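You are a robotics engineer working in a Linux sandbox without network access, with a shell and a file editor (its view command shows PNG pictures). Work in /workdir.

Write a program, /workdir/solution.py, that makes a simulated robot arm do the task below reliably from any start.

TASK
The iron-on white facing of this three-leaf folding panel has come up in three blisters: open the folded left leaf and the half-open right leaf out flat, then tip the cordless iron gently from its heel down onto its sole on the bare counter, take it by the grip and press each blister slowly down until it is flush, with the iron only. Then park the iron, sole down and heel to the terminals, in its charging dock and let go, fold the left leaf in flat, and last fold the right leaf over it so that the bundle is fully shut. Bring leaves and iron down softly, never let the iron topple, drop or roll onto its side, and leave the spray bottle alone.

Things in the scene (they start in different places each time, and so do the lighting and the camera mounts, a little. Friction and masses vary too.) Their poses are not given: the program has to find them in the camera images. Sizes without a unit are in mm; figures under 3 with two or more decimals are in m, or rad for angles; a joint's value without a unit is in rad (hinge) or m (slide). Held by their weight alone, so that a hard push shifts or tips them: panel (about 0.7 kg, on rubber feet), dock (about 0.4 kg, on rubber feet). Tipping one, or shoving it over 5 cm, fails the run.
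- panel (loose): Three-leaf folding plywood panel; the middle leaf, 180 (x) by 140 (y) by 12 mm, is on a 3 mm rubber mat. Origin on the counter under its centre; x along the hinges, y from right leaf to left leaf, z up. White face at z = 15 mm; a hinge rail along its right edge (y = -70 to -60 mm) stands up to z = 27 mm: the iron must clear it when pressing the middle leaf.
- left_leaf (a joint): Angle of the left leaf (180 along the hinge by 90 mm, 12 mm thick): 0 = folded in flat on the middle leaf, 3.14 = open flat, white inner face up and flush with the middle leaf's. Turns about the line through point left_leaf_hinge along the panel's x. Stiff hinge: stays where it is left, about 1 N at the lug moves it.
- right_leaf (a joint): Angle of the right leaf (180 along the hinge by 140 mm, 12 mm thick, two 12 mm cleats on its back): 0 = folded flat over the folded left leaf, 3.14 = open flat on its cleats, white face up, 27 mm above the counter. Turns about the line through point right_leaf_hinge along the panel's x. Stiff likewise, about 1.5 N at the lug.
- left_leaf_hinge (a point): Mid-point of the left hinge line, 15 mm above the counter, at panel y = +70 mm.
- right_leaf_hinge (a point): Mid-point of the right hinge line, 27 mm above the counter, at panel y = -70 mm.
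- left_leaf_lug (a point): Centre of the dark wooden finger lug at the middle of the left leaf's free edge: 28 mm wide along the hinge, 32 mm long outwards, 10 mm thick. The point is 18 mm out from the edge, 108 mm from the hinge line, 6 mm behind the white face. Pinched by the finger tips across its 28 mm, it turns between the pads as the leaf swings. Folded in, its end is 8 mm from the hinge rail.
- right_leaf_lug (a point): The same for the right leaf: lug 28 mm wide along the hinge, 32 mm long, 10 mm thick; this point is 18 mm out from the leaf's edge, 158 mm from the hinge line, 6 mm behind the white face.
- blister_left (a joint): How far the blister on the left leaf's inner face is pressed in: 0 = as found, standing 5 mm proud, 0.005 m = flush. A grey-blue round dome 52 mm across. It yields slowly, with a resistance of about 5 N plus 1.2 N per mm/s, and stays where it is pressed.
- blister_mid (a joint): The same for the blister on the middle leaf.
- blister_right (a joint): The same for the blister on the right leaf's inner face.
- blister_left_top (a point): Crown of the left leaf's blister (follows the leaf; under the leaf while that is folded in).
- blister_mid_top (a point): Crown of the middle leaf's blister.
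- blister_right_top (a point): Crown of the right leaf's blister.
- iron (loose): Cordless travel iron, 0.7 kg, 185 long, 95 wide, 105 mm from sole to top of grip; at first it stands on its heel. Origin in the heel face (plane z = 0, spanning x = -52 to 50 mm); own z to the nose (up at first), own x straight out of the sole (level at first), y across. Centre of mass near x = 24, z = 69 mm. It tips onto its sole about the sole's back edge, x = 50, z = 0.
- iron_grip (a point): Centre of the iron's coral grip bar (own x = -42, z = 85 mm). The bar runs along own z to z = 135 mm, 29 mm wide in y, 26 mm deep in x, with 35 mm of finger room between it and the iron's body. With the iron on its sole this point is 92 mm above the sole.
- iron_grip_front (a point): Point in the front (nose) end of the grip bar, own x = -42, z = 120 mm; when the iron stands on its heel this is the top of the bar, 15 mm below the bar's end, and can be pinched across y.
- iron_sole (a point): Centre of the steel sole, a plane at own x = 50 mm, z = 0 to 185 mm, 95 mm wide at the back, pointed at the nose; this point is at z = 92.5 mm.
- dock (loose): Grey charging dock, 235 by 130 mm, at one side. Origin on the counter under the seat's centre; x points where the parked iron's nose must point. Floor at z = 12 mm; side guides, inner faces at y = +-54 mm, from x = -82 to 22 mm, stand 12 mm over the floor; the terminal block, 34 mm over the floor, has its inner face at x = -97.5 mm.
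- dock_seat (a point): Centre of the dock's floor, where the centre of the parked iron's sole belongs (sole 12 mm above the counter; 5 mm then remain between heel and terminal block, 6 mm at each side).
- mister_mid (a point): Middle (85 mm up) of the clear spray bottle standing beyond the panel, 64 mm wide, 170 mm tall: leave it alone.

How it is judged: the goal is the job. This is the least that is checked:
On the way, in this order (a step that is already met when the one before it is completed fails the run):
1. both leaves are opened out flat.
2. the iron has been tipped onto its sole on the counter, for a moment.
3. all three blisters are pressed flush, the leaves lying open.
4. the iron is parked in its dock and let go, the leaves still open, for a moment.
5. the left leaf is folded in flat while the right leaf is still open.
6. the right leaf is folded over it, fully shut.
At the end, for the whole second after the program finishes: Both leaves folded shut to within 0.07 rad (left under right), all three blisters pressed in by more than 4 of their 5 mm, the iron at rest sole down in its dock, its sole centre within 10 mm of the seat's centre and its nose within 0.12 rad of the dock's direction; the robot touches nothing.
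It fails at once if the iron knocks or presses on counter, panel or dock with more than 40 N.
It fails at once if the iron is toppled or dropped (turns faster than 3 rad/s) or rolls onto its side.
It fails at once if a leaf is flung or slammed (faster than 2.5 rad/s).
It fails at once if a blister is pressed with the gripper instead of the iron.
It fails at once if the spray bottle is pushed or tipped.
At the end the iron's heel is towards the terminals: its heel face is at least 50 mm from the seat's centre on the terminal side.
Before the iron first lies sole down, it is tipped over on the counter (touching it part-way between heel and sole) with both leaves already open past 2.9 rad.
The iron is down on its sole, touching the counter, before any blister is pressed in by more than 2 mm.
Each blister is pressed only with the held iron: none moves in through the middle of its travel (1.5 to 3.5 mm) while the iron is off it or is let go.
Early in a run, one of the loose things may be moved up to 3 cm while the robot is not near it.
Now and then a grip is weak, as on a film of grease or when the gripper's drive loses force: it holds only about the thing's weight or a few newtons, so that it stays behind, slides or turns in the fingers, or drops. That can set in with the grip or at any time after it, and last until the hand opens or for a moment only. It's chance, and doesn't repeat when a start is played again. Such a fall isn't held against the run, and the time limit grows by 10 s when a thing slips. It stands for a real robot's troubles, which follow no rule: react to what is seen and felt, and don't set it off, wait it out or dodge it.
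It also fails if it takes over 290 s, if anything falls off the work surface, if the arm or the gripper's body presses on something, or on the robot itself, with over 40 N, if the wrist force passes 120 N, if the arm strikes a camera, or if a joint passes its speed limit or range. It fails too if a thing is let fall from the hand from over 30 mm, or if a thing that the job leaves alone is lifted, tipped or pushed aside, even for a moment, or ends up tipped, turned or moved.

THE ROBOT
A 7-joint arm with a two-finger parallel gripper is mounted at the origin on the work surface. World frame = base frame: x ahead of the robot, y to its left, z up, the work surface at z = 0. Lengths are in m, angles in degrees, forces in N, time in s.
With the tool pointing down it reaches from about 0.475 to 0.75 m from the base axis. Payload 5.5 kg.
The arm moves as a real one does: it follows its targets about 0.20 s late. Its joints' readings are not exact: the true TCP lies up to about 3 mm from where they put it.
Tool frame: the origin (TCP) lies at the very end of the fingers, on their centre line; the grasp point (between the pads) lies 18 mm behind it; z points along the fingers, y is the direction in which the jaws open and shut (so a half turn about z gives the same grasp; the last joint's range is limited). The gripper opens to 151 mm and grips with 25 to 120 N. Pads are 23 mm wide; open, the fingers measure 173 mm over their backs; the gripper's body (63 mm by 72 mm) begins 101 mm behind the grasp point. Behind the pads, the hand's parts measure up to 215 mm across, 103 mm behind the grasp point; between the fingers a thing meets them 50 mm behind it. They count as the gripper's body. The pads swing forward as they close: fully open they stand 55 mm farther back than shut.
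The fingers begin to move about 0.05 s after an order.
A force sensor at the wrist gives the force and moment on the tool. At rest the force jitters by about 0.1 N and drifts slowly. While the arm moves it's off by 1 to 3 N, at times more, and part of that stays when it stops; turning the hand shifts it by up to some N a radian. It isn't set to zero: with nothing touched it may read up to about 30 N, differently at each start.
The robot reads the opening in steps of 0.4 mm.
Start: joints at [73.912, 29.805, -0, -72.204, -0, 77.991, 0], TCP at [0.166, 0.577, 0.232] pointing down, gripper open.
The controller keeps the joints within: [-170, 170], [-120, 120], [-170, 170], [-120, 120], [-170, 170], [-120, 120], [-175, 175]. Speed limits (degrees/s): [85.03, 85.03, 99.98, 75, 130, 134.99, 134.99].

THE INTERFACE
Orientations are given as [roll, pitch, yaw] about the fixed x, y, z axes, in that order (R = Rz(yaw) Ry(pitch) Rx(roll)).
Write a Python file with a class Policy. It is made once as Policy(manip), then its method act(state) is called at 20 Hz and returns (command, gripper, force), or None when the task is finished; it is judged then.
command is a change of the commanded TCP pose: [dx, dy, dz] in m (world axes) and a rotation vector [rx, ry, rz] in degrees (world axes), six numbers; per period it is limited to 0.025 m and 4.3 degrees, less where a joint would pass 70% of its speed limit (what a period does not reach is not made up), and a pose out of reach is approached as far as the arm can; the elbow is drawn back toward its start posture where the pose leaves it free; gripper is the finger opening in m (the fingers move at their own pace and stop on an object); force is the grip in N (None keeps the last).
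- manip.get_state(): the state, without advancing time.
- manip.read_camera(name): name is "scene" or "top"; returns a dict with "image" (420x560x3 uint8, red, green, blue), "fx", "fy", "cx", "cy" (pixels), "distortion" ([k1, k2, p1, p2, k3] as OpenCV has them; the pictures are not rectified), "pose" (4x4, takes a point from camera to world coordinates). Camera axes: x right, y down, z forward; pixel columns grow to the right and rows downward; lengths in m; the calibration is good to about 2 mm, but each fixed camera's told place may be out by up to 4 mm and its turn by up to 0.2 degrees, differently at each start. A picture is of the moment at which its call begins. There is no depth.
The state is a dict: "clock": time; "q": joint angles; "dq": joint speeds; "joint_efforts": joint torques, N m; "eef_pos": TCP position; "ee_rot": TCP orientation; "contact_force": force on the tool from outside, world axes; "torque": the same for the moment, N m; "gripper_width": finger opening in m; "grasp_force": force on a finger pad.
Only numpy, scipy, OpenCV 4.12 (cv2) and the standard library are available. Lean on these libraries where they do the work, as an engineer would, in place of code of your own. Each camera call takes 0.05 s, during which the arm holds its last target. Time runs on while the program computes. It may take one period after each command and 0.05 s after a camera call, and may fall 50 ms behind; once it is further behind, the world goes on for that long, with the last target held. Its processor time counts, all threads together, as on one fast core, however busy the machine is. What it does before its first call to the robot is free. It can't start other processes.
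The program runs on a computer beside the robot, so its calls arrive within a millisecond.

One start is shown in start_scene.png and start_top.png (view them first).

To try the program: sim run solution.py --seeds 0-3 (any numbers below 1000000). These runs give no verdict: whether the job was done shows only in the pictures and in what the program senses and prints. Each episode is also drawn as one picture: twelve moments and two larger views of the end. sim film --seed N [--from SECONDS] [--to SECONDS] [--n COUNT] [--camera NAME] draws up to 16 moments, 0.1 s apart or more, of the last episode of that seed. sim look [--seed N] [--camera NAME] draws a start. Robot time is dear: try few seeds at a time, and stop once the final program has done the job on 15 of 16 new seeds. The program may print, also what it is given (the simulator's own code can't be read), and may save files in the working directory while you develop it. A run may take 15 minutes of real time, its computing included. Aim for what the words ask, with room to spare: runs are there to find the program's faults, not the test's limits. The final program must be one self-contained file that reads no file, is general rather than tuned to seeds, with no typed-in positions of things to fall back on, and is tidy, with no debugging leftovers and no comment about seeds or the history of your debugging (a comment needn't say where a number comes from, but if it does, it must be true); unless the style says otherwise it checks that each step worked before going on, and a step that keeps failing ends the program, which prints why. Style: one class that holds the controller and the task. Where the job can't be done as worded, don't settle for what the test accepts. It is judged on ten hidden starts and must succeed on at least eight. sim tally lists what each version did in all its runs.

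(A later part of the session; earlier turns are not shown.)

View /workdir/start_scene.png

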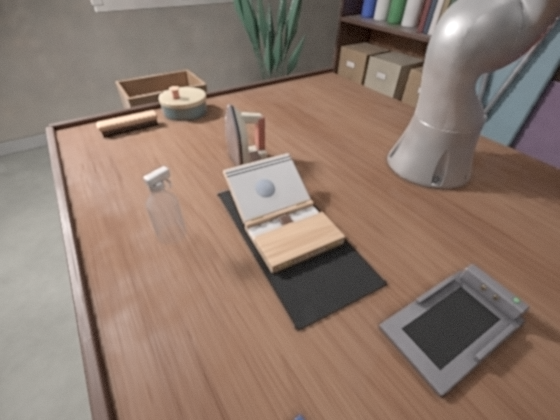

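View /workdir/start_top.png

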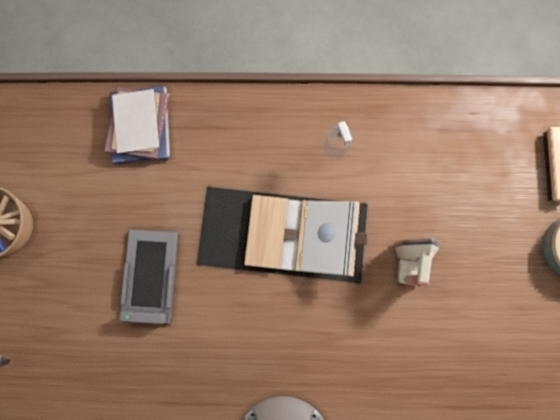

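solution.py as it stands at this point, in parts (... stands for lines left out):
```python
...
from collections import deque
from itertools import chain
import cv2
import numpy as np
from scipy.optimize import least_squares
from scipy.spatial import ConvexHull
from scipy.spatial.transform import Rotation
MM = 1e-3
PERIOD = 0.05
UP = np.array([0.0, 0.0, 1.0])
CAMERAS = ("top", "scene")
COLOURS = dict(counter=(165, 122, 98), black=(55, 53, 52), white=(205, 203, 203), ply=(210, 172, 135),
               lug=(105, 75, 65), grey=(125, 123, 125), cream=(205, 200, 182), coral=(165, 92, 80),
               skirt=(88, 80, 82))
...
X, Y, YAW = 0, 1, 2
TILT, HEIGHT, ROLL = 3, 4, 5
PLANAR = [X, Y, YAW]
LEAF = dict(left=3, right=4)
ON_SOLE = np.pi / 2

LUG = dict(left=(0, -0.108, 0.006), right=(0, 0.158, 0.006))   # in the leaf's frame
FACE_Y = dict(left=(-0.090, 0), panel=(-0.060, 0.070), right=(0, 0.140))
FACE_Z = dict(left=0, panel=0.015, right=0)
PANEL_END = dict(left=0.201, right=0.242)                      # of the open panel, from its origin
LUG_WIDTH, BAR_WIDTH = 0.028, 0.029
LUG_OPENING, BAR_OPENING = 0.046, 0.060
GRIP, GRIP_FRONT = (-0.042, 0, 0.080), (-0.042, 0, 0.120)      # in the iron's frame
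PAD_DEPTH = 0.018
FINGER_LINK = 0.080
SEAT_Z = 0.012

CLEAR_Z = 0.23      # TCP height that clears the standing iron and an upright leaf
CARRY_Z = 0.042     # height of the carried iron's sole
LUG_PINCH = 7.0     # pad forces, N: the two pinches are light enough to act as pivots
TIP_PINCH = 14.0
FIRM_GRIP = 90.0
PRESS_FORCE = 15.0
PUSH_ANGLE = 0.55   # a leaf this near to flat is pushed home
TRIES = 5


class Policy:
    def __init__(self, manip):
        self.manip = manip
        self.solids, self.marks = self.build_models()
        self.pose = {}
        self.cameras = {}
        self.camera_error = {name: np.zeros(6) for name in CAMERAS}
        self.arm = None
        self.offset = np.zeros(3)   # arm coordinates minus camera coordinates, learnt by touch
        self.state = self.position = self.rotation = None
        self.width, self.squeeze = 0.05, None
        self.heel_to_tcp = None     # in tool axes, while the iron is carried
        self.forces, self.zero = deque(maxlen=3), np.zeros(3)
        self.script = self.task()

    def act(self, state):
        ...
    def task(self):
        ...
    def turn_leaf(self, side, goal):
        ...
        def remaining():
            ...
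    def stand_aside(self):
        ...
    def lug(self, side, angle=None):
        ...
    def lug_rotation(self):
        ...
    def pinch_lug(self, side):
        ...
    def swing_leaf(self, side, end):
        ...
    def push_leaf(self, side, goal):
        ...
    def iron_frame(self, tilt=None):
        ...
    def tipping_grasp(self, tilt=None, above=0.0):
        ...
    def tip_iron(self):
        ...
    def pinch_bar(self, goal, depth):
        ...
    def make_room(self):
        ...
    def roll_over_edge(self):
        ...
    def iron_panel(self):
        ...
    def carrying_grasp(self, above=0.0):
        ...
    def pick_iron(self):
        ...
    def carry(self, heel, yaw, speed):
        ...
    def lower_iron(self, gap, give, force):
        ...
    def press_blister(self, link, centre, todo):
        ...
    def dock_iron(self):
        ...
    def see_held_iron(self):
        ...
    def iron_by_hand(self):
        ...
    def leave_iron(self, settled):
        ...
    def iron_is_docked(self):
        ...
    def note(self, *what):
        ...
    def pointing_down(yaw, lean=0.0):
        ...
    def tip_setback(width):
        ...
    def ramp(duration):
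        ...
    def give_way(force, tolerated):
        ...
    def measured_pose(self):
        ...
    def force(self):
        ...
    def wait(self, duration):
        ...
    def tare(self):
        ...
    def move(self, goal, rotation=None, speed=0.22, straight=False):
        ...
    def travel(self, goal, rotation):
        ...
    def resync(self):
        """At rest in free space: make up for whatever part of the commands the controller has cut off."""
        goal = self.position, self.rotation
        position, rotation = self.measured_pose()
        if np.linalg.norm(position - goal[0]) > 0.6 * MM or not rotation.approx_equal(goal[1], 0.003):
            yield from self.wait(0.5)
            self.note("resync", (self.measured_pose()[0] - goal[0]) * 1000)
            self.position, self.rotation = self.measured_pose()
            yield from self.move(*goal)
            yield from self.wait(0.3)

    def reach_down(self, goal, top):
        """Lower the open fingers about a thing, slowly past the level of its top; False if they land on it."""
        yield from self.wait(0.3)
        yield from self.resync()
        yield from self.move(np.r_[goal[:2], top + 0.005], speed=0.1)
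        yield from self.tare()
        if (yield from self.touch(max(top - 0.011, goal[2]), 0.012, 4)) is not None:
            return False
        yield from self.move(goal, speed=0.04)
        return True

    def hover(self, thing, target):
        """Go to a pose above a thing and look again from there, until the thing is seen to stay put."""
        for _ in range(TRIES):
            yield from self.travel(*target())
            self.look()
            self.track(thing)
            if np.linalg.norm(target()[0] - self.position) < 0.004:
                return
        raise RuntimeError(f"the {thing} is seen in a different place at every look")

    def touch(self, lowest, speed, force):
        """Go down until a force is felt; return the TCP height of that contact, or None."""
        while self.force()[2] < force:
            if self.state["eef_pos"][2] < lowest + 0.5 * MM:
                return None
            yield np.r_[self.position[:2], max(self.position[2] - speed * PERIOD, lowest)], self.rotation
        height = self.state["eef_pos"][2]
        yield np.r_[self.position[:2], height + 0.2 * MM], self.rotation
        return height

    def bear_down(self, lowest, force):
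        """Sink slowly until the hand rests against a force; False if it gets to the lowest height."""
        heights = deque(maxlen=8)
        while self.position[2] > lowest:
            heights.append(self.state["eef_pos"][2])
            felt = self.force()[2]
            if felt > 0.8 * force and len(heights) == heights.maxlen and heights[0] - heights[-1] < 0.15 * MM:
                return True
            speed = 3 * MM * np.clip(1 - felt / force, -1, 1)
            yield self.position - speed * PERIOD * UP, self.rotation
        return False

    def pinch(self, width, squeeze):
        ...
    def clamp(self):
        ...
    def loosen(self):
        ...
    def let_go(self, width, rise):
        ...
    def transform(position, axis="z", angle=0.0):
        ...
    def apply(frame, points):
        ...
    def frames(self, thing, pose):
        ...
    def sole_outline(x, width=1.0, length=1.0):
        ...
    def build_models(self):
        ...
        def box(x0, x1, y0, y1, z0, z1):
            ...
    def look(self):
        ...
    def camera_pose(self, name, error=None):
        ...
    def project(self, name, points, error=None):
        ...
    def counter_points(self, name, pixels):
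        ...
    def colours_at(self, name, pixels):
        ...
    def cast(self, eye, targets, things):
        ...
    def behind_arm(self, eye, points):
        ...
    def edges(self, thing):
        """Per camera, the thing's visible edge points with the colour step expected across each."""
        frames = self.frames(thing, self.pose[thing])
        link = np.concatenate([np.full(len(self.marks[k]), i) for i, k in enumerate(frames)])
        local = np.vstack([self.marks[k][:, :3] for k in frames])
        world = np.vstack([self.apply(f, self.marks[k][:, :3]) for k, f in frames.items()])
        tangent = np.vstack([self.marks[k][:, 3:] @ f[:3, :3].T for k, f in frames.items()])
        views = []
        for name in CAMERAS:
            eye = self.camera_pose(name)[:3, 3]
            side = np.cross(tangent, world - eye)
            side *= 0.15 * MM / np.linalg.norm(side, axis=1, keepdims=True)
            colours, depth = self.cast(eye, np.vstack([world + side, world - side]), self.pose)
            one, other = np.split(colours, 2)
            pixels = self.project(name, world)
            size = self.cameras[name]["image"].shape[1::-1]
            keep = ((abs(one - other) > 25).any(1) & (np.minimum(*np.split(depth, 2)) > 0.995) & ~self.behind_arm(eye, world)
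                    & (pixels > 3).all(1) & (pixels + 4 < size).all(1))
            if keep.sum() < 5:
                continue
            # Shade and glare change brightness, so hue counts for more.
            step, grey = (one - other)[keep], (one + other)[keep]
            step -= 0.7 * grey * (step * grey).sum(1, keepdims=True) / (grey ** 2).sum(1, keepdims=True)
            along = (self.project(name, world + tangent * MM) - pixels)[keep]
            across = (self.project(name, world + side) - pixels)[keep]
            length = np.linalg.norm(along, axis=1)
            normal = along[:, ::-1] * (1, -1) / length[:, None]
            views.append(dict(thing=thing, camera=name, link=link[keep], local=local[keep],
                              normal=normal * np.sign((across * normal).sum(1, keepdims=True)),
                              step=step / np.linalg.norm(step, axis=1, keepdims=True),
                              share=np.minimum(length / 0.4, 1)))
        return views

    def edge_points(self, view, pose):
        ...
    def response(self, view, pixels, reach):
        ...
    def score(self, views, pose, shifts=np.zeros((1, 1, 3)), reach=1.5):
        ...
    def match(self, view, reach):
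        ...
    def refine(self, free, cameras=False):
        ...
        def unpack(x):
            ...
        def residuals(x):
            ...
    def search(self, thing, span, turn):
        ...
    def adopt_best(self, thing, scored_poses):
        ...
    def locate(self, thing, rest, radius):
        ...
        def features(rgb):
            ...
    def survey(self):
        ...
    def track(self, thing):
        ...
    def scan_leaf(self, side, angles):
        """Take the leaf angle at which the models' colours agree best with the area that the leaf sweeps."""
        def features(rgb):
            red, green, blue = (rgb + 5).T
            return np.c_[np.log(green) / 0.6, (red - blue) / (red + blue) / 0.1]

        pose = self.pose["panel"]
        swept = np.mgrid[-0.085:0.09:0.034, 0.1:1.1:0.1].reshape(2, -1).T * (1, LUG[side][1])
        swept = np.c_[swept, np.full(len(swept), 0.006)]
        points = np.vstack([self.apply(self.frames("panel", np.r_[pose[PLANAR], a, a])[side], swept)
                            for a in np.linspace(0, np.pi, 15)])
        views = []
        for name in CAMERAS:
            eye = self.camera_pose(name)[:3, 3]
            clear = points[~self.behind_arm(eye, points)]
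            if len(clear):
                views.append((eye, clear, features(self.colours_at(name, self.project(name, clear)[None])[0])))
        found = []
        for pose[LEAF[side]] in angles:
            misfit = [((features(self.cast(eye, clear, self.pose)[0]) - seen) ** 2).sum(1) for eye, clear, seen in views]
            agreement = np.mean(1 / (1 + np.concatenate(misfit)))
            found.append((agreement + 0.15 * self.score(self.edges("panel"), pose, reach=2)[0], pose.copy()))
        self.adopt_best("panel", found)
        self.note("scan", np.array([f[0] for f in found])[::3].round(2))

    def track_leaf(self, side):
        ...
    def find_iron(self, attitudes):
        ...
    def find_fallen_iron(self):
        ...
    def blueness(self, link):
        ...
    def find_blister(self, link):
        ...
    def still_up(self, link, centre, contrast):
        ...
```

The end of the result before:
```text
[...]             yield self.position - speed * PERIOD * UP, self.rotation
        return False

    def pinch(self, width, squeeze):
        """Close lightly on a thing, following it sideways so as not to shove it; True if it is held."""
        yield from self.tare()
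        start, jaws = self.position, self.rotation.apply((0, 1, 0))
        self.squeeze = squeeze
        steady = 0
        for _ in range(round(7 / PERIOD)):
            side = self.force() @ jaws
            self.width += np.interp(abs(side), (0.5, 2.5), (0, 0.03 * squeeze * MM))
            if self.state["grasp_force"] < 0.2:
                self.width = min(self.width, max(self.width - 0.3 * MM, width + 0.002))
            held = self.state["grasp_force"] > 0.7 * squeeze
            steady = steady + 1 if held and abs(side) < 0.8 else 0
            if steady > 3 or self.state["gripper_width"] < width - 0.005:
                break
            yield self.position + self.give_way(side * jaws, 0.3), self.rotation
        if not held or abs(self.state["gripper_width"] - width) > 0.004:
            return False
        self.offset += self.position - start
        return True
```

```bash
cd /workdir; python3 - <<'E'
s=open('solution.py').read()
def between(a,b,new):
    global s
    i=s.index(a); j=s.index(b,i); s=s[:i]+new+s[j:]
def rep(a,b):
    global s
    assert s.count(a)==1,(a,s.count(a)); s=s.replace(a,b)
between("        while self.force()[2] < force:","    def bear_down",'''        steps = int(max(self.position[2] - lowest, 0) / (speed * PERIOD))
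        for _ in range(steps + 7):   # the last periods let the arm catch up
            if self.force()[2] >= force:
                height = self.state["eef_pos"][2]
                yield np.r_[self.position[:2], height + 0.2 * MM], self.rotation
                return height
            sink = np.clip(self.position[2] - lowest, 0, speed * PERIOD)
            yield self.position - sink * UP, self.rotation
        return None

''')
rep('''        yield from self.wait(0.3)
        yield from self.resync()
        yield from self.move(np.r_''','''        yield from self.move(np.r_''')
rep('''< 0.004:
                return
        raise RuntimeError(f"the {thing} is seen''','''< 0.004:
                yield from self.resync()
                return
        raise RuntimeError(f"the {thing} is seen''')
rep('''        goal = self.position, self.rotation
        position, rotation = self.measured_pose()''','''        yield from self.wait(0.3)
        goal = self.position, self.rotation
        position, rotation = self.measured_pose()''')
rep('''        for pose[LEAF[side]] in angles:
            misfit = [((features(self.cast(eye, clear, self.pose)[0]) - seen) ** 2).sum(1) for eye, clear, seen in views]
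            agreement = np.mean(1 / (1 + np.concatenate(misfit)))
''','''        for angle in angles:
            pose[LEAF[side]] = angle
            misfit = np.vstack([features(self.cast(eye, clear, self.pose)[0]) - seen for eye, clear, seen in views])
            agreement = np.mean(1 / (1 + (misfit ** 2).sum(1)))
''')
rep('''            keep = ((abs(one - other) > 25).any(1) & (np.minimum(*np.split(depth, 2)) > 0.995) & ~self.behind_arm(eye, world)
                    & (pixels > 3).all(1) & (pixels + 4 < size).all(1))''','''            visible = (np.minimum(*np.split(depth, 2)) > 0.995) & ~self.behind_arm(eye, world)
            keep = visible & (abs(one - other) > 25).any(1) & (pixels > 3).all(1) & (pixels + 4 < size).all(1)''')
rep('''PAD_DEPTH = 0.018
FINGER_LINK = 0.080
SEAT_Z = 0.012
''','''SEAT_Z = 0.012
PAD_DEPTH = 0.018       # from the TCP back to the pads' middle
FINGER_LINK = 0.080     # length of the link on which a finger swings
''')
rep('''CLEAR_Z = 0.23      # TCP height that clears the standing iron and an upright leaf
CARRY_Z = 0.042     # height of the carried iron's sole
LUG_PINCH = 7.0     # pad forces, N: the two pinches are light enough to act as pivots
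TIP_PINCH = 12.0
FIRM_GRIP = 90.0
PRESS_FORCE = 15.0
PUSH_ANGLE = 0.6    # a leaf this near to flat is pushed home
''','''CLEAR_Z = 0.23          # TCP height that clears the standing iron and an upright leaf
CARRY_Z = 0.042         # height of the carried iron's sole
LUG_PINCH = 7.0         # N; both pinches are light enough for the thing to turn between the pads
TIP_PINCH = 12.0
FIRM_GRIP = 90.0
PRESS_FORCE = 15.0
PUSH_ANGLE = 0.6        # a leaf this near to flat is pushed home
''')
rep('''FACE_Y = dict(left=(-0.090, 0), panel=(-0.060, 0.070), right=(0, 0.140))
''','''FACE_Y = dict(left=(-0.090, 0), panel=(-0.060, 0.070), right=(0, 0.140))   # white faces, each in its link's frame
''')
rep('''        self.state = self.position = self.rotation = None
        self.width, self.squeeze = 0.05, None
''','''        self.state = None
        self.position = self.rotation = None    # the commanded TCP pose
        self.width, self.squeeze = 0.05, None   # the commanded opening, and the pad force it is steered to
''')
open('solution.py','w').write(s)
E
awk 'length>120{print FILENAME": "FNR}' solution.py; sed -n '563,$p' solution.py; sim run solution.py --seeds 300-301
```

```text
        return True

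    def clamp(self):
        self.squeeze, self.width = None, 0
        yield self.position + 0.6 * MM * UP, self.rotation   # the pads swing forward as they are squeezed
        yield from self.wait(0.4)

    def loosen(self):
        self.squeeze, self.width = TIP_PINCH, BAR_WIDTH - 0.002
        yield from self.wait(0.5)

    def let_go(self, width, rise):
        self.squeeze, self.width = None, width
        yield from self.wait(0.4)
        yield from self.move(self.position + rise * UP, speed=0.15)
        yield from self.wait(0.15)

    # ------------------------------------------------------------------ models

    @staticmethod
    def transform(position, axis="z", angle=0.0):
        pose = np.eye(4)
        pose[:3, :3] = cv2.Rodrigues(angle * np.eye(3)["xyz".index(axis)])[0]
        pose[:3, 3] = position
        return pose

    @staticmethod
    def apply(frame, points):
        return np.asarray(points) @ frame[:3, :3].T + frame[:3, 3]

    def frames(self, thing, pose):
        """World frames of a thing's rigid links. A leaf's frame lies on its hinge line."""
        base = self.transform((pose[X], pose[Y], 0), "z", pose[YAW])
        if thing == "panel":
            return dict(panel=base, left=base @ self.transform((0, 0.070, 0.015), "x", -pose[LEAF["left"]]),
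                        right=base @ self.transform((0, -0.070, 0.027), "x", pose[LEAF["right"]]))
        if thing == "iron":
            edge = self.transform((0, 0, pose[HEIGHT]), "x", pose[ROLL]) @ self.transform(0, "y", pose[TILT])
            return dict(iron=base @ edge @ self.transform((-0.050, 0, 0)))
        return dict(dock=base)

    @staticmethod
    def sole_outline(x, width=1.0, length=1.0):
        """The sole's outline in the iron's frame, in mm, scaled and set in a plane of constant x."""
        half = [(45, 0), (47.5, 65), (45.5, 100), (32.5, 135), (15, 165), (1, 185)]
        return np.array([(x, y * width, z * length) for y, z in half + [(-y, z) for y, z in half[::-1]]])

    def build_models(self):
        """Convex solids (link, colour, face planes) and, per link, points and tangents on their edges."""
        def box(x0, x1, y0, y1, z0, z1):
            return [[(x0, y0, z), (x1, y0, z), (x1, y1, z), (x0, y1, z)] for z in (z0, z1)]

        sole, waist = self.sole_outline(50), self.sole_outline(36.5, 0.934, 0.957)
        post = [[(x, -11.5, back), (x, 11.5, back), (x, 11.5, front), (x, -11.5, front)]
                for x, back, front in ((18, 128.5, 152.5), (-47, 116, 138))]
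        # Each solid lies between two outlines, in mm. Sizes not in the task are measured from pictures.
        parts = [
            ("panel", "black", box(-104.5, 104.5, -228.5, 200.5, 0, 3)),
            ("panel", "ply", box(-90, 90, -70, 70, 3, 14.5)),
            ("panel", "white", box(-90, 90, -60, 70, 14.5, 15)),
            ("panel", "ply", box(-90, 90, -70, -60, 15, 27)),
            ("left", "ply", box(-90, 90, -90, 0, 0.5, 12)),
            ("left", "white", box(-90, 90, -90, 0, 0, 0.5)),
            ("left", "lug", box(-14, 14, -122, -90, 1, 11)),
            ("right", "ply", box(-90, 90, 0, 140, 0.5, 12)),
            ("right", "white", box(-90, 90, 0, 140, 0, 0.5)),
            ("right", "lug", box(-14, 14, 140, 172, 1, 11)),
            ("dock", "grey", box(-122.5, 111, -65, 65, 2, 12)),
            ("dock", "black", box(-84, 84, -39.3, 39.3, 12, 12.3)),
            ("dock", "grey", box(-120, -97.5, -53, 53, 12, 46)),
            ("dock", "grey", box(-82, 22, 54, 64, 12, 24)),
            ("dock", "grey", box(-82, 22, -64, -54, 12, 24)),
            ("iron", "skirt", [sole, waist]),
            ("iron", "cream", [waist, self.sole_outline(10.5, 0.664, 0.856)]),
            ("iron", "cream", box(-50.5, 10.5, -27.5, 27.5, 1, 26)),
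            ("iron", "cream", post),
            ("iron", "coral", box(-53, -30, -12, 12, 1.5, 132)),
            ("iron", "white", box(-57.5, -52, -8.5, 8.5, 96.5, 118)),
        ]
        solids, marks = [], {}
        for link, colour, outlines in parts:
            a, b = np.array(outlines) * MM
            solids.append((link, COLOURS[colour], np.unique(ConvexHull(np.vstack([a, b])).equations.round(7), axis=0)))
            for p, q in zip(np.vstack([a, b, a]), np.vstack([np.roll(a, 1, 0), np.roll(b, 1, 0), b])):
                length = np.linalg.norm(q - p)
                count = int(length / (5 * MM if link == "iron" else 9 * MM))
                marks.setdefault(link, []).extend(
                    np.r_[p + (q - p) * (i + 0.5) / count, (q - p) / length] for i in range(count))
        return solids, {link: np.array(points) for link, points in marks.items()}

    # ------------------------------------------------------------------ cameras

    def look(self):
        """Take both pictures, and note as balls (x, y, z, radius) what the arm hides."""
        for name in CAMERAS:
            camera = self.cameras[name] = dict(self.manip.read_camera(name))
            camera["smooth"] = cv2.GaussianBlur(np.float32(camera["image"]), (0, 0), 0.6)
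        state = self.manip.get_state()
        tool = Rotation.from_euler("xyz", state["ee_rot"], degrees=True)
        tcp, half = np.array(state["eef_pos"]), state["gripper_width"] / 2
        shoulder = 0.36 * UP
        elbow = shoulder + Rotation.from_euler("ZY", state["q"][:2], degrees=True).apply(0.42 * UP)
        wrist, flange, palm = (tcp - tool.apply(back * UP) for back in (0.41, 0.29, 0.12))
        links = [(shoulder, elbow, 0.10), (elbow, wrist, 0.09), (wrist, flange, 0.075), (flange, palm, 0.048)]
        for side in (-1, 1):
            links.append((tcp + tool.apply((0, side * (half + 0.006), -0.01)),
                          tcp + tool.apply((0, side * (half / 2 + 0.022), -0.11)), 0.018))
        self.arm = np.vstack([np.linspace(np.r_[a, radius], np.r_[b, radius], 8) for a, b, radius in links])

    def camera_pose(self, name, error=None):
        error = self.camera_error[name] if error is None else error
        pose = np.array(self.cameras[name]["pose"])
        pose[:3, :3] = cv2.Rodrigues(error[3:])[0] @ pose[:3, :3]
        pose[:3, 3] += error[:3]
        return pose

    def project(self, name, points, error=None):
        """Pixels of world points. cv2.projectPoints is too slow for the searches: it adds a Jacobian."""
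        camera, pose = self.cameras[name], self.camera_pose(name, error)
        p = (points - pose[:3, 3]) @ pose[:3, :3]
        x, y = p[..., 0] / p[..., 2], p[..., 1] / p[..., 2]
        k1, k2, p1, p2, k3 = camera["distortion"]
        r2 = x * x + y * y
        gain = 1 + r2 * (k1 + r2 * (k2 + r2 * k3))
        return np.stack([camera["cx"] + camera["fx"] * (x * gain + 2 * p1 * x * y + p2 * (r2 + 2 * x * x)),
                         camera["cy"] + camera["fy"] * (y * gain + 2 * p2 * x * y + p1 * (r2 + 2 * y * y))], -1)

    def counter_points(self, name, pixels):
        camera, pose = self.cameras[name], self.camera_pose(name)
        matrix = np.array([[camera["fx"], 0, camera["cx"]], [0, camera["fy"], camera["cy"]], [0, 0, 1]])
        xy = cv2.undistortPoints(np.float64(pixels).reshape(-1, 1, 2), matrix, np.array(camera["distortion"]))[:, 0]
        rays = np.c_[xy, np.ones(len(xy))] @ pose[:3, :3].T
        return pose[:3, 3] - rays * pose[2, 3] / rays[:, 2:]

    def colours_at(self, name, pixels):
        return cv2.remap(self.cameras[name]["smooth"], np.float32(pixels), None, cv2.INTER_LINEAR,
                         borderMode=cv2.BORDER_REPLICATE)

    def cast(self, eye, targets, things):
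        """Shaded colour of the first solid on each ray, and its distance as a share of the target's."""
        frames = {link: frame for t in things for link, frame in self.frames(t, self.pose[t]).items()}
        nearest = np.full(len(targets), np.inf)
        colours = np.tile(np.float64(COLOURS["counter"]), (len(targets), 1))
        for link, colour, planes in self.solids:
            if link in frames:
                planes = planes @ np.linalg.inv(frames[link])
                slope = planes[:, :3] @ (targets - eye).T + 1e-12
                t = -(planes @ np.r_[eye, 1])[:, None] / slope
                entries = np.where(slope < 0, t, 0)
                enter, leave = entries.max(0), np.where(slope > 0, t, np.inf).min(0)
                hit = (enter < leave) & (enter < nearest)
                upward = np.maximum(planes[entries[:, hit].argmax(0), 2], 0)
                nearest[hit], colours[hit] = enter[hit], np.outer(0.68 + 0.32 * upward, colour)
        return colours, nearest

    def behind_arm(self, eye, points):
        distance = np.linalg.norm(points - eye, axis=1, keepdims=True)
        centres, radii = self.arm[:, :3] - eye, self.arm[:, 3]
        along = (points - eye) / distance @ centres.T
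        return ((along < distance + radii) & ((centres ** 2).sum(1) - along ** 2 < radii ** 2)).any(1)

    # ------------------------------------------------------------------ fitting models to pictures

    def edges(self, thing):
        """Per camera, the thing's visible edge points with the colour step expected across each."""
        frames = self.frames(thing, self.pose[thing])
        link = np.concatenate([np.full(len(self.marks[k]), i) for i, k in enumerate(frames)])
        local = np.vstack([self.marks[k][:, :3] for k in frames])
        world = np.vstack([self.apply(f, self.marks[k][:, :3]) for k, f in frames.items()])
        tangent = np.vstack([self.marks[k][:, 3:] @ f[:3, :3].T for k, f in frames.items()])
        views = []
        for name in CAMERAS:
            eye = self.camera_pose(name)[:3, 3]
            side = np.cross(tangent, world - eye)
            side *= 0.15 * MM / np.linalg.norm(side, axis=1, keepdims=True)
            colours, depth = self.cast(eye, np.vstack([world + side, world - side]), self.pose)
            one, other = np.split(colours, 2)
            pixels = self.project(name, world)
            size = self.cameras[name]["image"].shape[1::-1]
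            visible = (np.minimum(*np.split(depth, 2)) > 0.995) & ~self.behind_arm(eye, world)
            keep = visible & (abs(one - other) > 25).any(1) & (pixels > 3).all(1) & (pixels + 4 < size).all(1)
            if keep.sum() < 5:
                continue
            # Shade and glare change brightness, so hue counts for more.
            step, grey = (one - other)[keep], (one + other)[keep]
            step -= 0.7 * grey * (step * grey).sum(1, keepdims=True) / (grey ** 2).sum(1, keepdims=True)
            along = (self.project(name, world + tangent * MM) - pixels)[keep]
            across = (self.project(name, world + side) - pixels)[keep]
            length = np.linalg.norm(along, axis=1)
            normal = along[:, ::-1] * (1, -1) / length[:, None]
            views.append(dict(thing=thing, camera=name, link=link[keep], local=local[keep],
                              normal=normal * np.sign((across * normal).sum(1, keepdims=True)),
                              step=step / np.linalg.norm(step, axis=1, keepdims=True),
                              share=np.minimum(length / 0.4, 1)))
        return views

    def edge_points(self, view, pose):
        frames = np.array(list(self.frames(view["thing"], pose).values()))[view["link"]]
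        return np.einsum("nij,nj->ni", frames[:, :3, :3], view["local"]) + frames[:, :3, 3]

    def response(self, view, pixels, reach):
        """Strength of the expected colour step, for pixels of shape (trials, points, 2)."""
        name, apart = view["camera"], reach * view["normal"]
        return ((self.colours_at(name, pixels + apart) - self.colours_at(name, pixels - apart)) * view["step"]).sum(-1)

    def score(self, views, pose, shifts=np.zeros((1, 1, 3)), reach=1.5):
        """Mean edge support, up to 1, of a pose under each of some shifts."""
        total = np.zeros(len(shifts))
        for view in views:
            pixels = self.project(view["camera"], self.edge_points(view, pose) + shifts)
            total += np.tanh(self.response(view, pixels, reach) / 40) @ view["share"]
        return total / (sum(view["share"].sum() for view in views) + 1e-9)

    def match(self, view, reach):
        """Find each edge point in the picture, along its normal, and weigh the find."""
        pixels = self.project(view["camera"], self.edge_points(view, self.pose[view["thing"]]))
        span = max(reach, 2)
        offsets = np.arange(-span, span + 0.01, 0.25)[:, None]
        strength = self.response(view, pixels + offsets[..., None] * view["normal"], 0.75)
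        peaks = (strength >= np.roll(strength, 1, 0)) & (strength >= np.roll(strength, -1, 0))
        best = np.argmax(strength * peaks * (1 - 0.4 * (offsets / span) ** 2), 0)
        peak, near = strength[best, np.arange(len(best))], offsets[best, 0]
        crest = np.maximum(strength - 0.7 * peak, 0) * (abs(offsets - near) <= 1.5)
        offset = (crest * offsets).sum(0) / (crest.sum(0) + 1e-9)
        view["seen"] = pixels + offset[:, None] * view["normal"]
        view["weight"] = (np.clip((peak - 3) / 15, 0, 1) * (abs(near) < span) * np.sqrt(view["share"])
                          / np.hypot(1, 2.5 * offset / reach))

    def refine(self, free, cameras=False):
        """Fit the listed pose entries of things, and the cameras' errors if asked; return the score."""
        def unpack(x):
            *parts, errors = np.split(x, np.cumsum([len(entries) for entries in free.values()]))
            poses = {thing: self.pose[thing].copy() for thing in free}
            for thing, part in zip(free, parts):
                poses[thing][free[thing]] = part
            return poses, dict(zip(CAMERAS, errors.reshape(2, 6))) if cameras else self.camera_error

        def residuals(x):
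            poses, errors = unpack(x)
            misses = [(x - start) / 0.02]
            for view in views:
                name = view["camera"]
                pixels = self.project(name, self.edge_points(view, poses[view["thing"]]), errors[name])
                misses.append(view["weight"] * ((pixels - view["seen"]) * view["normal"]).sum(1))
            if cameras:
                misses.append(x[-12:] / 0.0015)
            return np.concatenate(misses)

        for reach in (4, 3, 2, 2, 1.5, 1.2):   # pixels
            if reach > 2:
                views = [view for thing in free for view in self.edges(thing)]
            for view in views:
                self.match(view, reach)
            start = np.concatenate([self.pose[thing][entries] for thing, entries in free.items()]
                                   + [self.camera_error[name] for name in CAMERAS if cameras])
            poses, self.camera_error = unpack(least_squares(residuals, start, x_scale="jac", max_nfev=2).x)
            self.pose.update(poses)
        return min(self.score([v for v in views if v["thing"] == t], self.pose[t], reach=1)[0] for t in free)

    def search(self, thing, span, turn):
        """Take the best place and direction on a grid about the thing's present pose; return its score."""
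        grid = np.arange(-span, span + 1e-6, 0.005)
        shifts = np.stack(np.meshgrid(grid, grid, [0]), -1).reshape(-1, 1, 3)
        views = [{k: v[::1 + len(v) // 100] if isinstance(v, np.ndarray) else v for k, v in view.items()}
                 for view in self.edges(thing)]
        found = []
        for yaw in np.linspace(-turn, turn, 2 * int(turn / (0.03 if thing == "panel" else 0.06)) + 1):
            pose = self.pose[thing].copy()
            pose[YAW] += yaw
            scores = self.score(views, pose, shifts)
            pose[:2] += shifts[scores.argmax(), 0, :2]
            found.append((scores.max(), pose))
        return self.adopt_best(thing, found)

    def adopt_best(self, thing, scored_poses):
        score, self.pose[thing] = max(scored_poses, key=lambda entry: entry[0])
        return score

    def locate(self, thing, rest, radius):
        """Find a thing anywhere in the top picture, by matching drawings of it as seen left, mid and right."""
        def features(rgb):
            return np.float32(np.dstack([rgb[..., 1], 2 * (rgb[..., 0] - rgb[..., 2])]))

        picture = features(cv2.pyrDown(self.cameras["top"]["smooth"]))
        rows, columns = picture.shape[:2]
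        steps = np.arange(-radius, radius + 1, 2)
        found = []
        for centre in ((0.5 * columns, rows), (columns, rows), (1.5 * columns, rows)):
            self.pose[thing] = np.r_[self.counter_points("top", centre)[0, :2], 0, rest]
            targets = self.counter_points("top", np.stack(np.meshgrid(steps, steps), -1) + centre)
            colours, _ = self.cast(self.camera_pose("top")[:3, 3], targets, [thing])
            drawing = features(colours.reshape(len(steps), -1, 3))
            matches = []
            for yaw in np.linspace(-0.4, 0.4, 9):
                turn = cv2.getRotationMatrix2D((radius / 2, radius / 2), np.degrees(yaw), 1)
                template = cv2.warpAffine(drawing, turn, drawing.shape[:2], borderMode=cv2.BORDER_REPLICATE)
                _, likeness, _, corner = cv2.minMaxLoc(cv2.matchTemplate(picture, template, cv2.TM_CCOEFF_NORMED))
                matches.append((likeness, yaw, corner))
            _, yaw, corner = max(matches)
            self.pose[thing][PLANAR] = *self.counter_points("top", 2 * np.array(corner) + radius)[0, :2], yaw
            found.append((self.search(thing, 0.02, 0.15), self.pose[thing]))
        self.adopt_best(thing, found)
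        self.search(thing, 0.01, 0.15)

    def survey(self):
        """Find everything, and make the two cameras agree."""
        self.look()
        free = dict(panel=PLANAR + [LEAF["right"]], dock=PLANAR)
        self.locate("panel", (0, 0.85 * np.pi), 104)
        self.scan_leaf("right", np.arange(np.pi / 2, np.pi, 0.05))
        self.locate("dock", (), 52)
        self.refine(free, cameras=True)
        self.locate("iron", (0, 0, 0), 44)
        score = self.refine(dict(free, iron=PLANAR), cameras=True)
        if score < 0.2:
            raise RuntimeError("the panel, the dock and the iron are not all to be seen")

    def track(self, thing, span=0.04):
        """Update a resting thing's pose, which may have changed by some centimetres."""
        stayed = self.refine({thing: PLANAR}), self.pose[thing].copy()
        self.search(thing, span, 0.2)
        moved = self.refine({thing: PLANAR}) - 0.03, self.pose[thing]
        return self.adopt_best(thing, [stayed, moved])

    def recheck_dock(self):
        """Follow the dock if it has moved; else keep the pose taken when nothing hid it."""
        before = self.pose["dock"].copy()
        self.track("dock")
        if np.all(abs(self.pose["dock"] - before) < (0.002, 0.002, 0.02)):
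            self.pose["dock"] = before

    def scan_leaf(self, side, angles):
        """Take the leaf angle at which the models' colours agree best with the area that the leaf sweeps."""
        def features(rgb):
            red, green, blue = (rgb + 5).T
            return np.c_[np.log(green) / 0.6, (red - blue) / (red + blue) / 0.1]

        pose = self.pose["panel"]
        swept = np.mgrid[-0.085:0.09:0.034, 0.1:1.1:0.1].reshape(2, -1).T * (1, LUG[side][1])
        swept = np.c_[swept, np.full(len(swept), 0.006)]
        points = np.vstack([self.apply(self.frames("panel", np.r_[pose[PLANAR], a, a])[side], swept)
                            for a in np.linspace(0, np.pi, 15)])
        views = []
        for name in CAMERAS:
            eye = self.camera_pose(name)[:3, 3]
            clear = points[~self.behind_arm(eye, points)]
            if len(clear):
                views.append((eye, clear, features(self.colours_at(name, self.project(name, clear)[None])[0])))
        found = []
        for angle in angles:
            pose[LEAF[side]] = angle
            misfit = np.vstack([features(self.cast(eye, clear, self.pose)[0]) - seen for eye, clear, seen in views])
            agreement = np.mean(1 / (1 + (misfit ** 2).sum(1)))
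            found.append((agreement + 0.15 * self.score(self.edges("panel"), pose, reach=2)[0], pose.copy()))
        self.adopt_best("panel", found)

    def track_leaf(self, side, anywhere):
        """Measure a leaf's angle: near the expected one, or wherever a slip may have left it."""
        self.track("panel")
        if anywhere:
            self.scan_leaf(side, np.linspace(0, np.pi, 40))
        self.refine({"panel": PLANAR + [LEAF[side]]})
        self.pose["panel"][LEAF[side]] = np.clip(self.pose["panel"][LEAF[side]], 0, np.pi)

    def find_iron(self, attitudes, spans=(0.04, 0.12)):
        """Find the iron near its last place, in whichever of some attitudes (tilt, z, roll) fits best."""
        place = self.pose["iron"][PLANAR]
        for span in spans:
            found = []
            for attitude in attitudes:
                self.pose["iron"] = np.r_[place, attitude]
                found.append((self.track("iron", span), self.pose["iron"]))
            score = self.adopt_best("iron", found)
            if score > 0.3:
                return
        if score < 0.18:
            raise RuntimeError("the iron is not to be seen where it was left")

    def find_fallen_iron(self):
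        """Find the iron flat on the counter, the dock or a leaf, or lying across a step."""
        self.find_iron([(ON_SOLE, z, 0) for z in (0, SEAT_Z, 0.015, 0.027)]
                       + [(ON_SOLE, 0.02, roll) for roll in (-0.2, 0.2)], spans=(0.07, 0.12))
        flat = self.refine({"iron": PLANAR}), self.pose["iron"].copy()
        self.refine({"iron": PLANAR + [TILT, HEIGHT, ROLL]})
        askew = self.refine({"iron": PLANAR + [TILT, HEIGHT, ROLL]}) - 0.04, self.pose["iron"]
        self.adopt_best("iron", [flat, askew])

    def blueness(self, link):
        """Points 1 mm apart on a leaf's white face, in its frame, and how blue the top camera sees each."""
        low, high = FACE_Y[link]
        grid = np.stack(np.meshgrid(np.arange(-0.084, 0.085, MM), np.arange(low + 0.005, high - 0.004, MM),
                                    [FACE_Z[link]]), -1)[:, :, 0]
        pixels = self.project("top", self.apply(self.frames("panel", self.pose["panel"])[link], grid))
        red, _, blue = np.moveaxis(self.colours_at("top", pixels), -1, 0)
        blueness = (blue - red) / (blue + red)
        return grid, blueness - np.median(blueness)

    def find_blister(self, link):
        """A blister's centre, in its leaf's frame, and how much bluer it is than the facing."""
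        grid, blueness = self.blueness(link)
        disc = np.float32(cv2.getStructuringElement(cv2.MORPH_ELLIPSE, (51, 51)))
        mean = cv2.filter2D(blueness, -1, disc / disc.sum(), borderType=cv2.BORDER_CONSTANT)
        _, contrast, _, (column, row) = cv2.minMaxLoc(mean)
        if contrast < 0.012:
            raise RuntimeError(f"no blister is to be seen on the {link} face")
        return grid[row, column], contrast

    def still_up(self, link, centre, contrast):
        """Whether a blister's crown still shows above the facing."""
        grid, blueness = self.blueness(link)
        distance = np.linalg.norm(grid - centre, axis=-1)
        crown = blueness[distance < 0.012].mean() - np.median(blueness[abs(distance - 0.030) < 0.003])
        return crown > 0.4 * contrast
seed 300: ran (160.45 s, 3.3 s of it while the program computed)
  peaks (forces smoothed over 0.04 s; joint_speed as a share of its limit): {'wrist_N': 16.13, 'joint_speed': 0.54}
  printed:
     28.9 s  left leaf felt flat and seen 0.00 rad from open
     37.2 s  right leaf felt flat and seen 0.01 rad from open
     57.7 s  iron lies on its sole
    111.6 s  iron lies 2.7 mm and 0.00 rad from its seat in the dock
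    111.6 s  blisters still up: none
    136.7 s  left leaf felt flat and seen 0.01 rad from shut
    158.9 s  right leaf felt flat and seen 0.00 rad from shut
    158.9 s  done
seed 301: ran (160.0 s, 3.35 s of it while the program computed)
  peaks (forces smoothed over 0.04 s; joint_speed as a share of its limit): {'wrist_N': 17.78, 'joint_speed': 0.53}
  printed:
     28.2 s  left leaf felt flat and seen 0.00 rad from open
     36.2 s  right leaf felt flat and seen 0.01 rad from open
     57.3 s  iron lies on its sole
    111.2 s  iron lies 2.3 mm and 0.01 rad from its seat in the dock
    111.2 s  blisters still up: none
    136.7 s  left leaf felt flat and seen 0.01 rad from shut
    158.4 s  right leaf felt flat and seen 0.00 rad from shut
    158.4 s  done
seed 300 drawn, picture: /workdir/pics/film_49_300.png
seed 301 drawn, picture: /workdir/pics/film_49_301.png
2 run
```

View /workdir/pics/film_49_300.png

```bash
cd /workdir && sim tally; ls pics | tail
```

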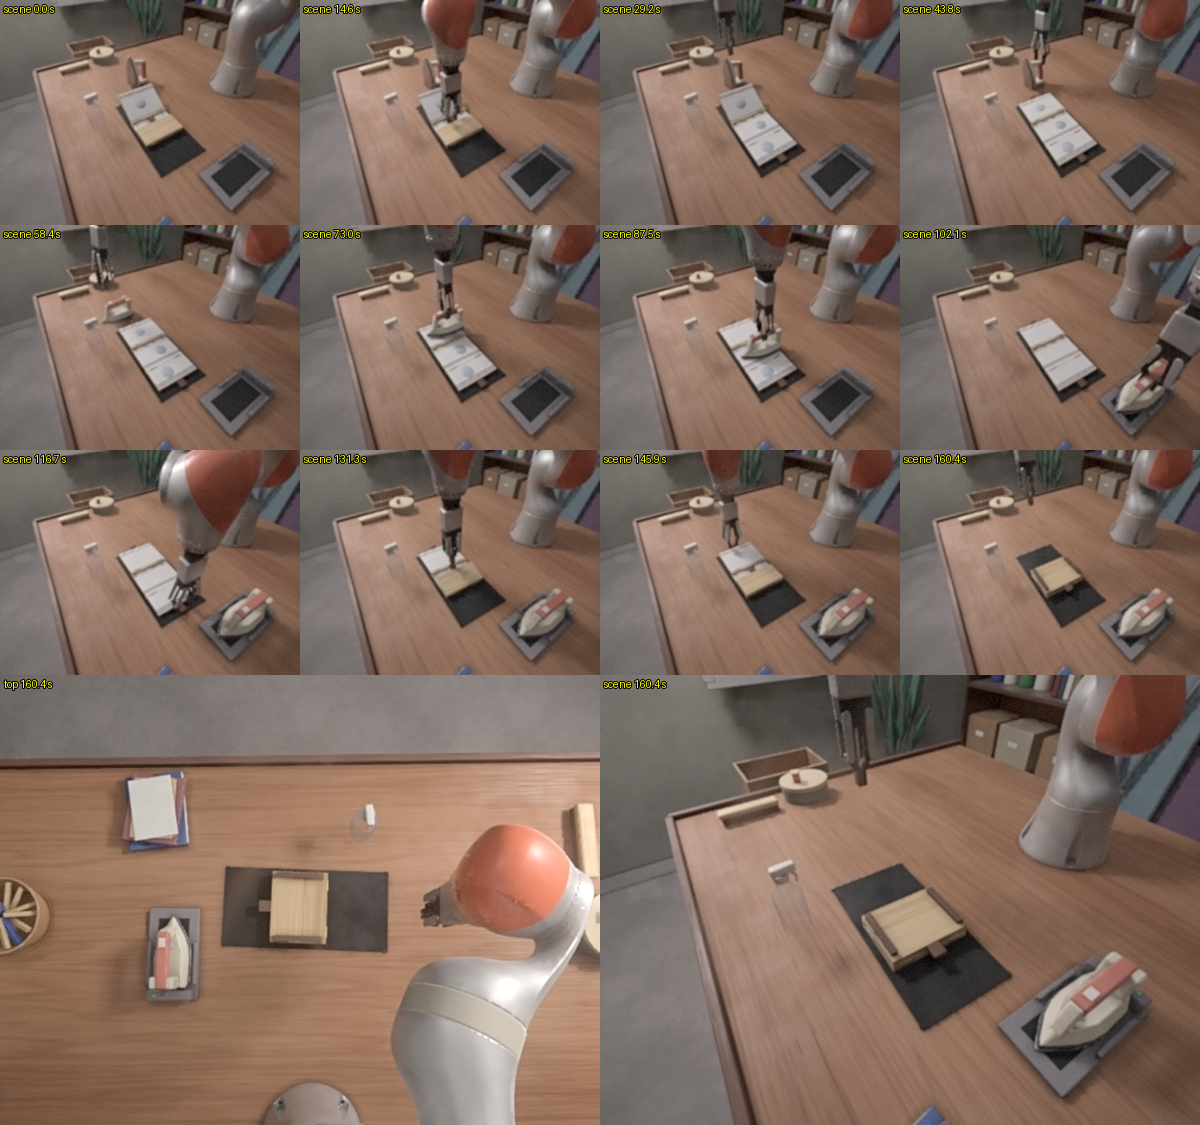

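```text
version 1, dev/cap.py: 1 runs, on seeds 0; peak wrist force 0 N, highest fall 0 mm, largest shift of a thing to be left alone 0 mm
version 2, dev/cap.py: 36 runs, on seeds 0-11,200-223; peak wrist force 0 N, highest fall 0 mm, largest shift of a thing to be left alone 0 mm
version 3, dev/run1.py: 1 runs, on seeds 3; peak wrist force 123 N, highest fall 0 mm, largest shift of a thing to be left alone 0 mm
version 4, dev/run1.py: 1 runs, on seeds 3; peak wrist force 23 N, highest fall 0 mm, largest shift of a thing to be left alone 0 mm
version 5, dev/run_3.py: 1 runs, on seeds 3; peak wrist force 19 N, highest fall 0 mm, largest shift of a thing to be left alone 0 mm
version 6, dev/run_0.py: 2 runs, on seeds 0,5; peak wrist force 120 N, highest fall 0 mm, largest shift of a thing to be left alone 0 mm
version 7, dev/run_6.py: 2 runs, on seeds 5-6; peak wrist force 21 N, highest fall 0 mm, largest shift of a thing to be left alone 0 mm
version 8, dev/run_10.py: 1 runs, on seeds 10; peak wrist force 24 N, highest fall 0 mm, largest shift of a thing to be left alone 0 mm
version 9, dev/run_12.py: 1 runs, on seeds 12; peak wrist force 28 N, highest fall 20 mm, largest shift of a thing to be left alone 0 mm
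version 10, dev/run_13.py: 1 runs, on seeds 13; peak wrist force 23 N, highest fall 4 mm, largest shift of a thing to be left alone 0 mm
version 11, solution.py as it stands: 2 runs, on seeds 300-301; peak wrist force 18 N, highest fall 0 mm, largest shift of a thing to be left alone 0 mm
film_23_13.png
film_49_300.png
film_49_301.png
m_scene.png
m_top.png
part_0_3.png
part_1_3.png
part_2_12.png
z1.png
z2.png
```

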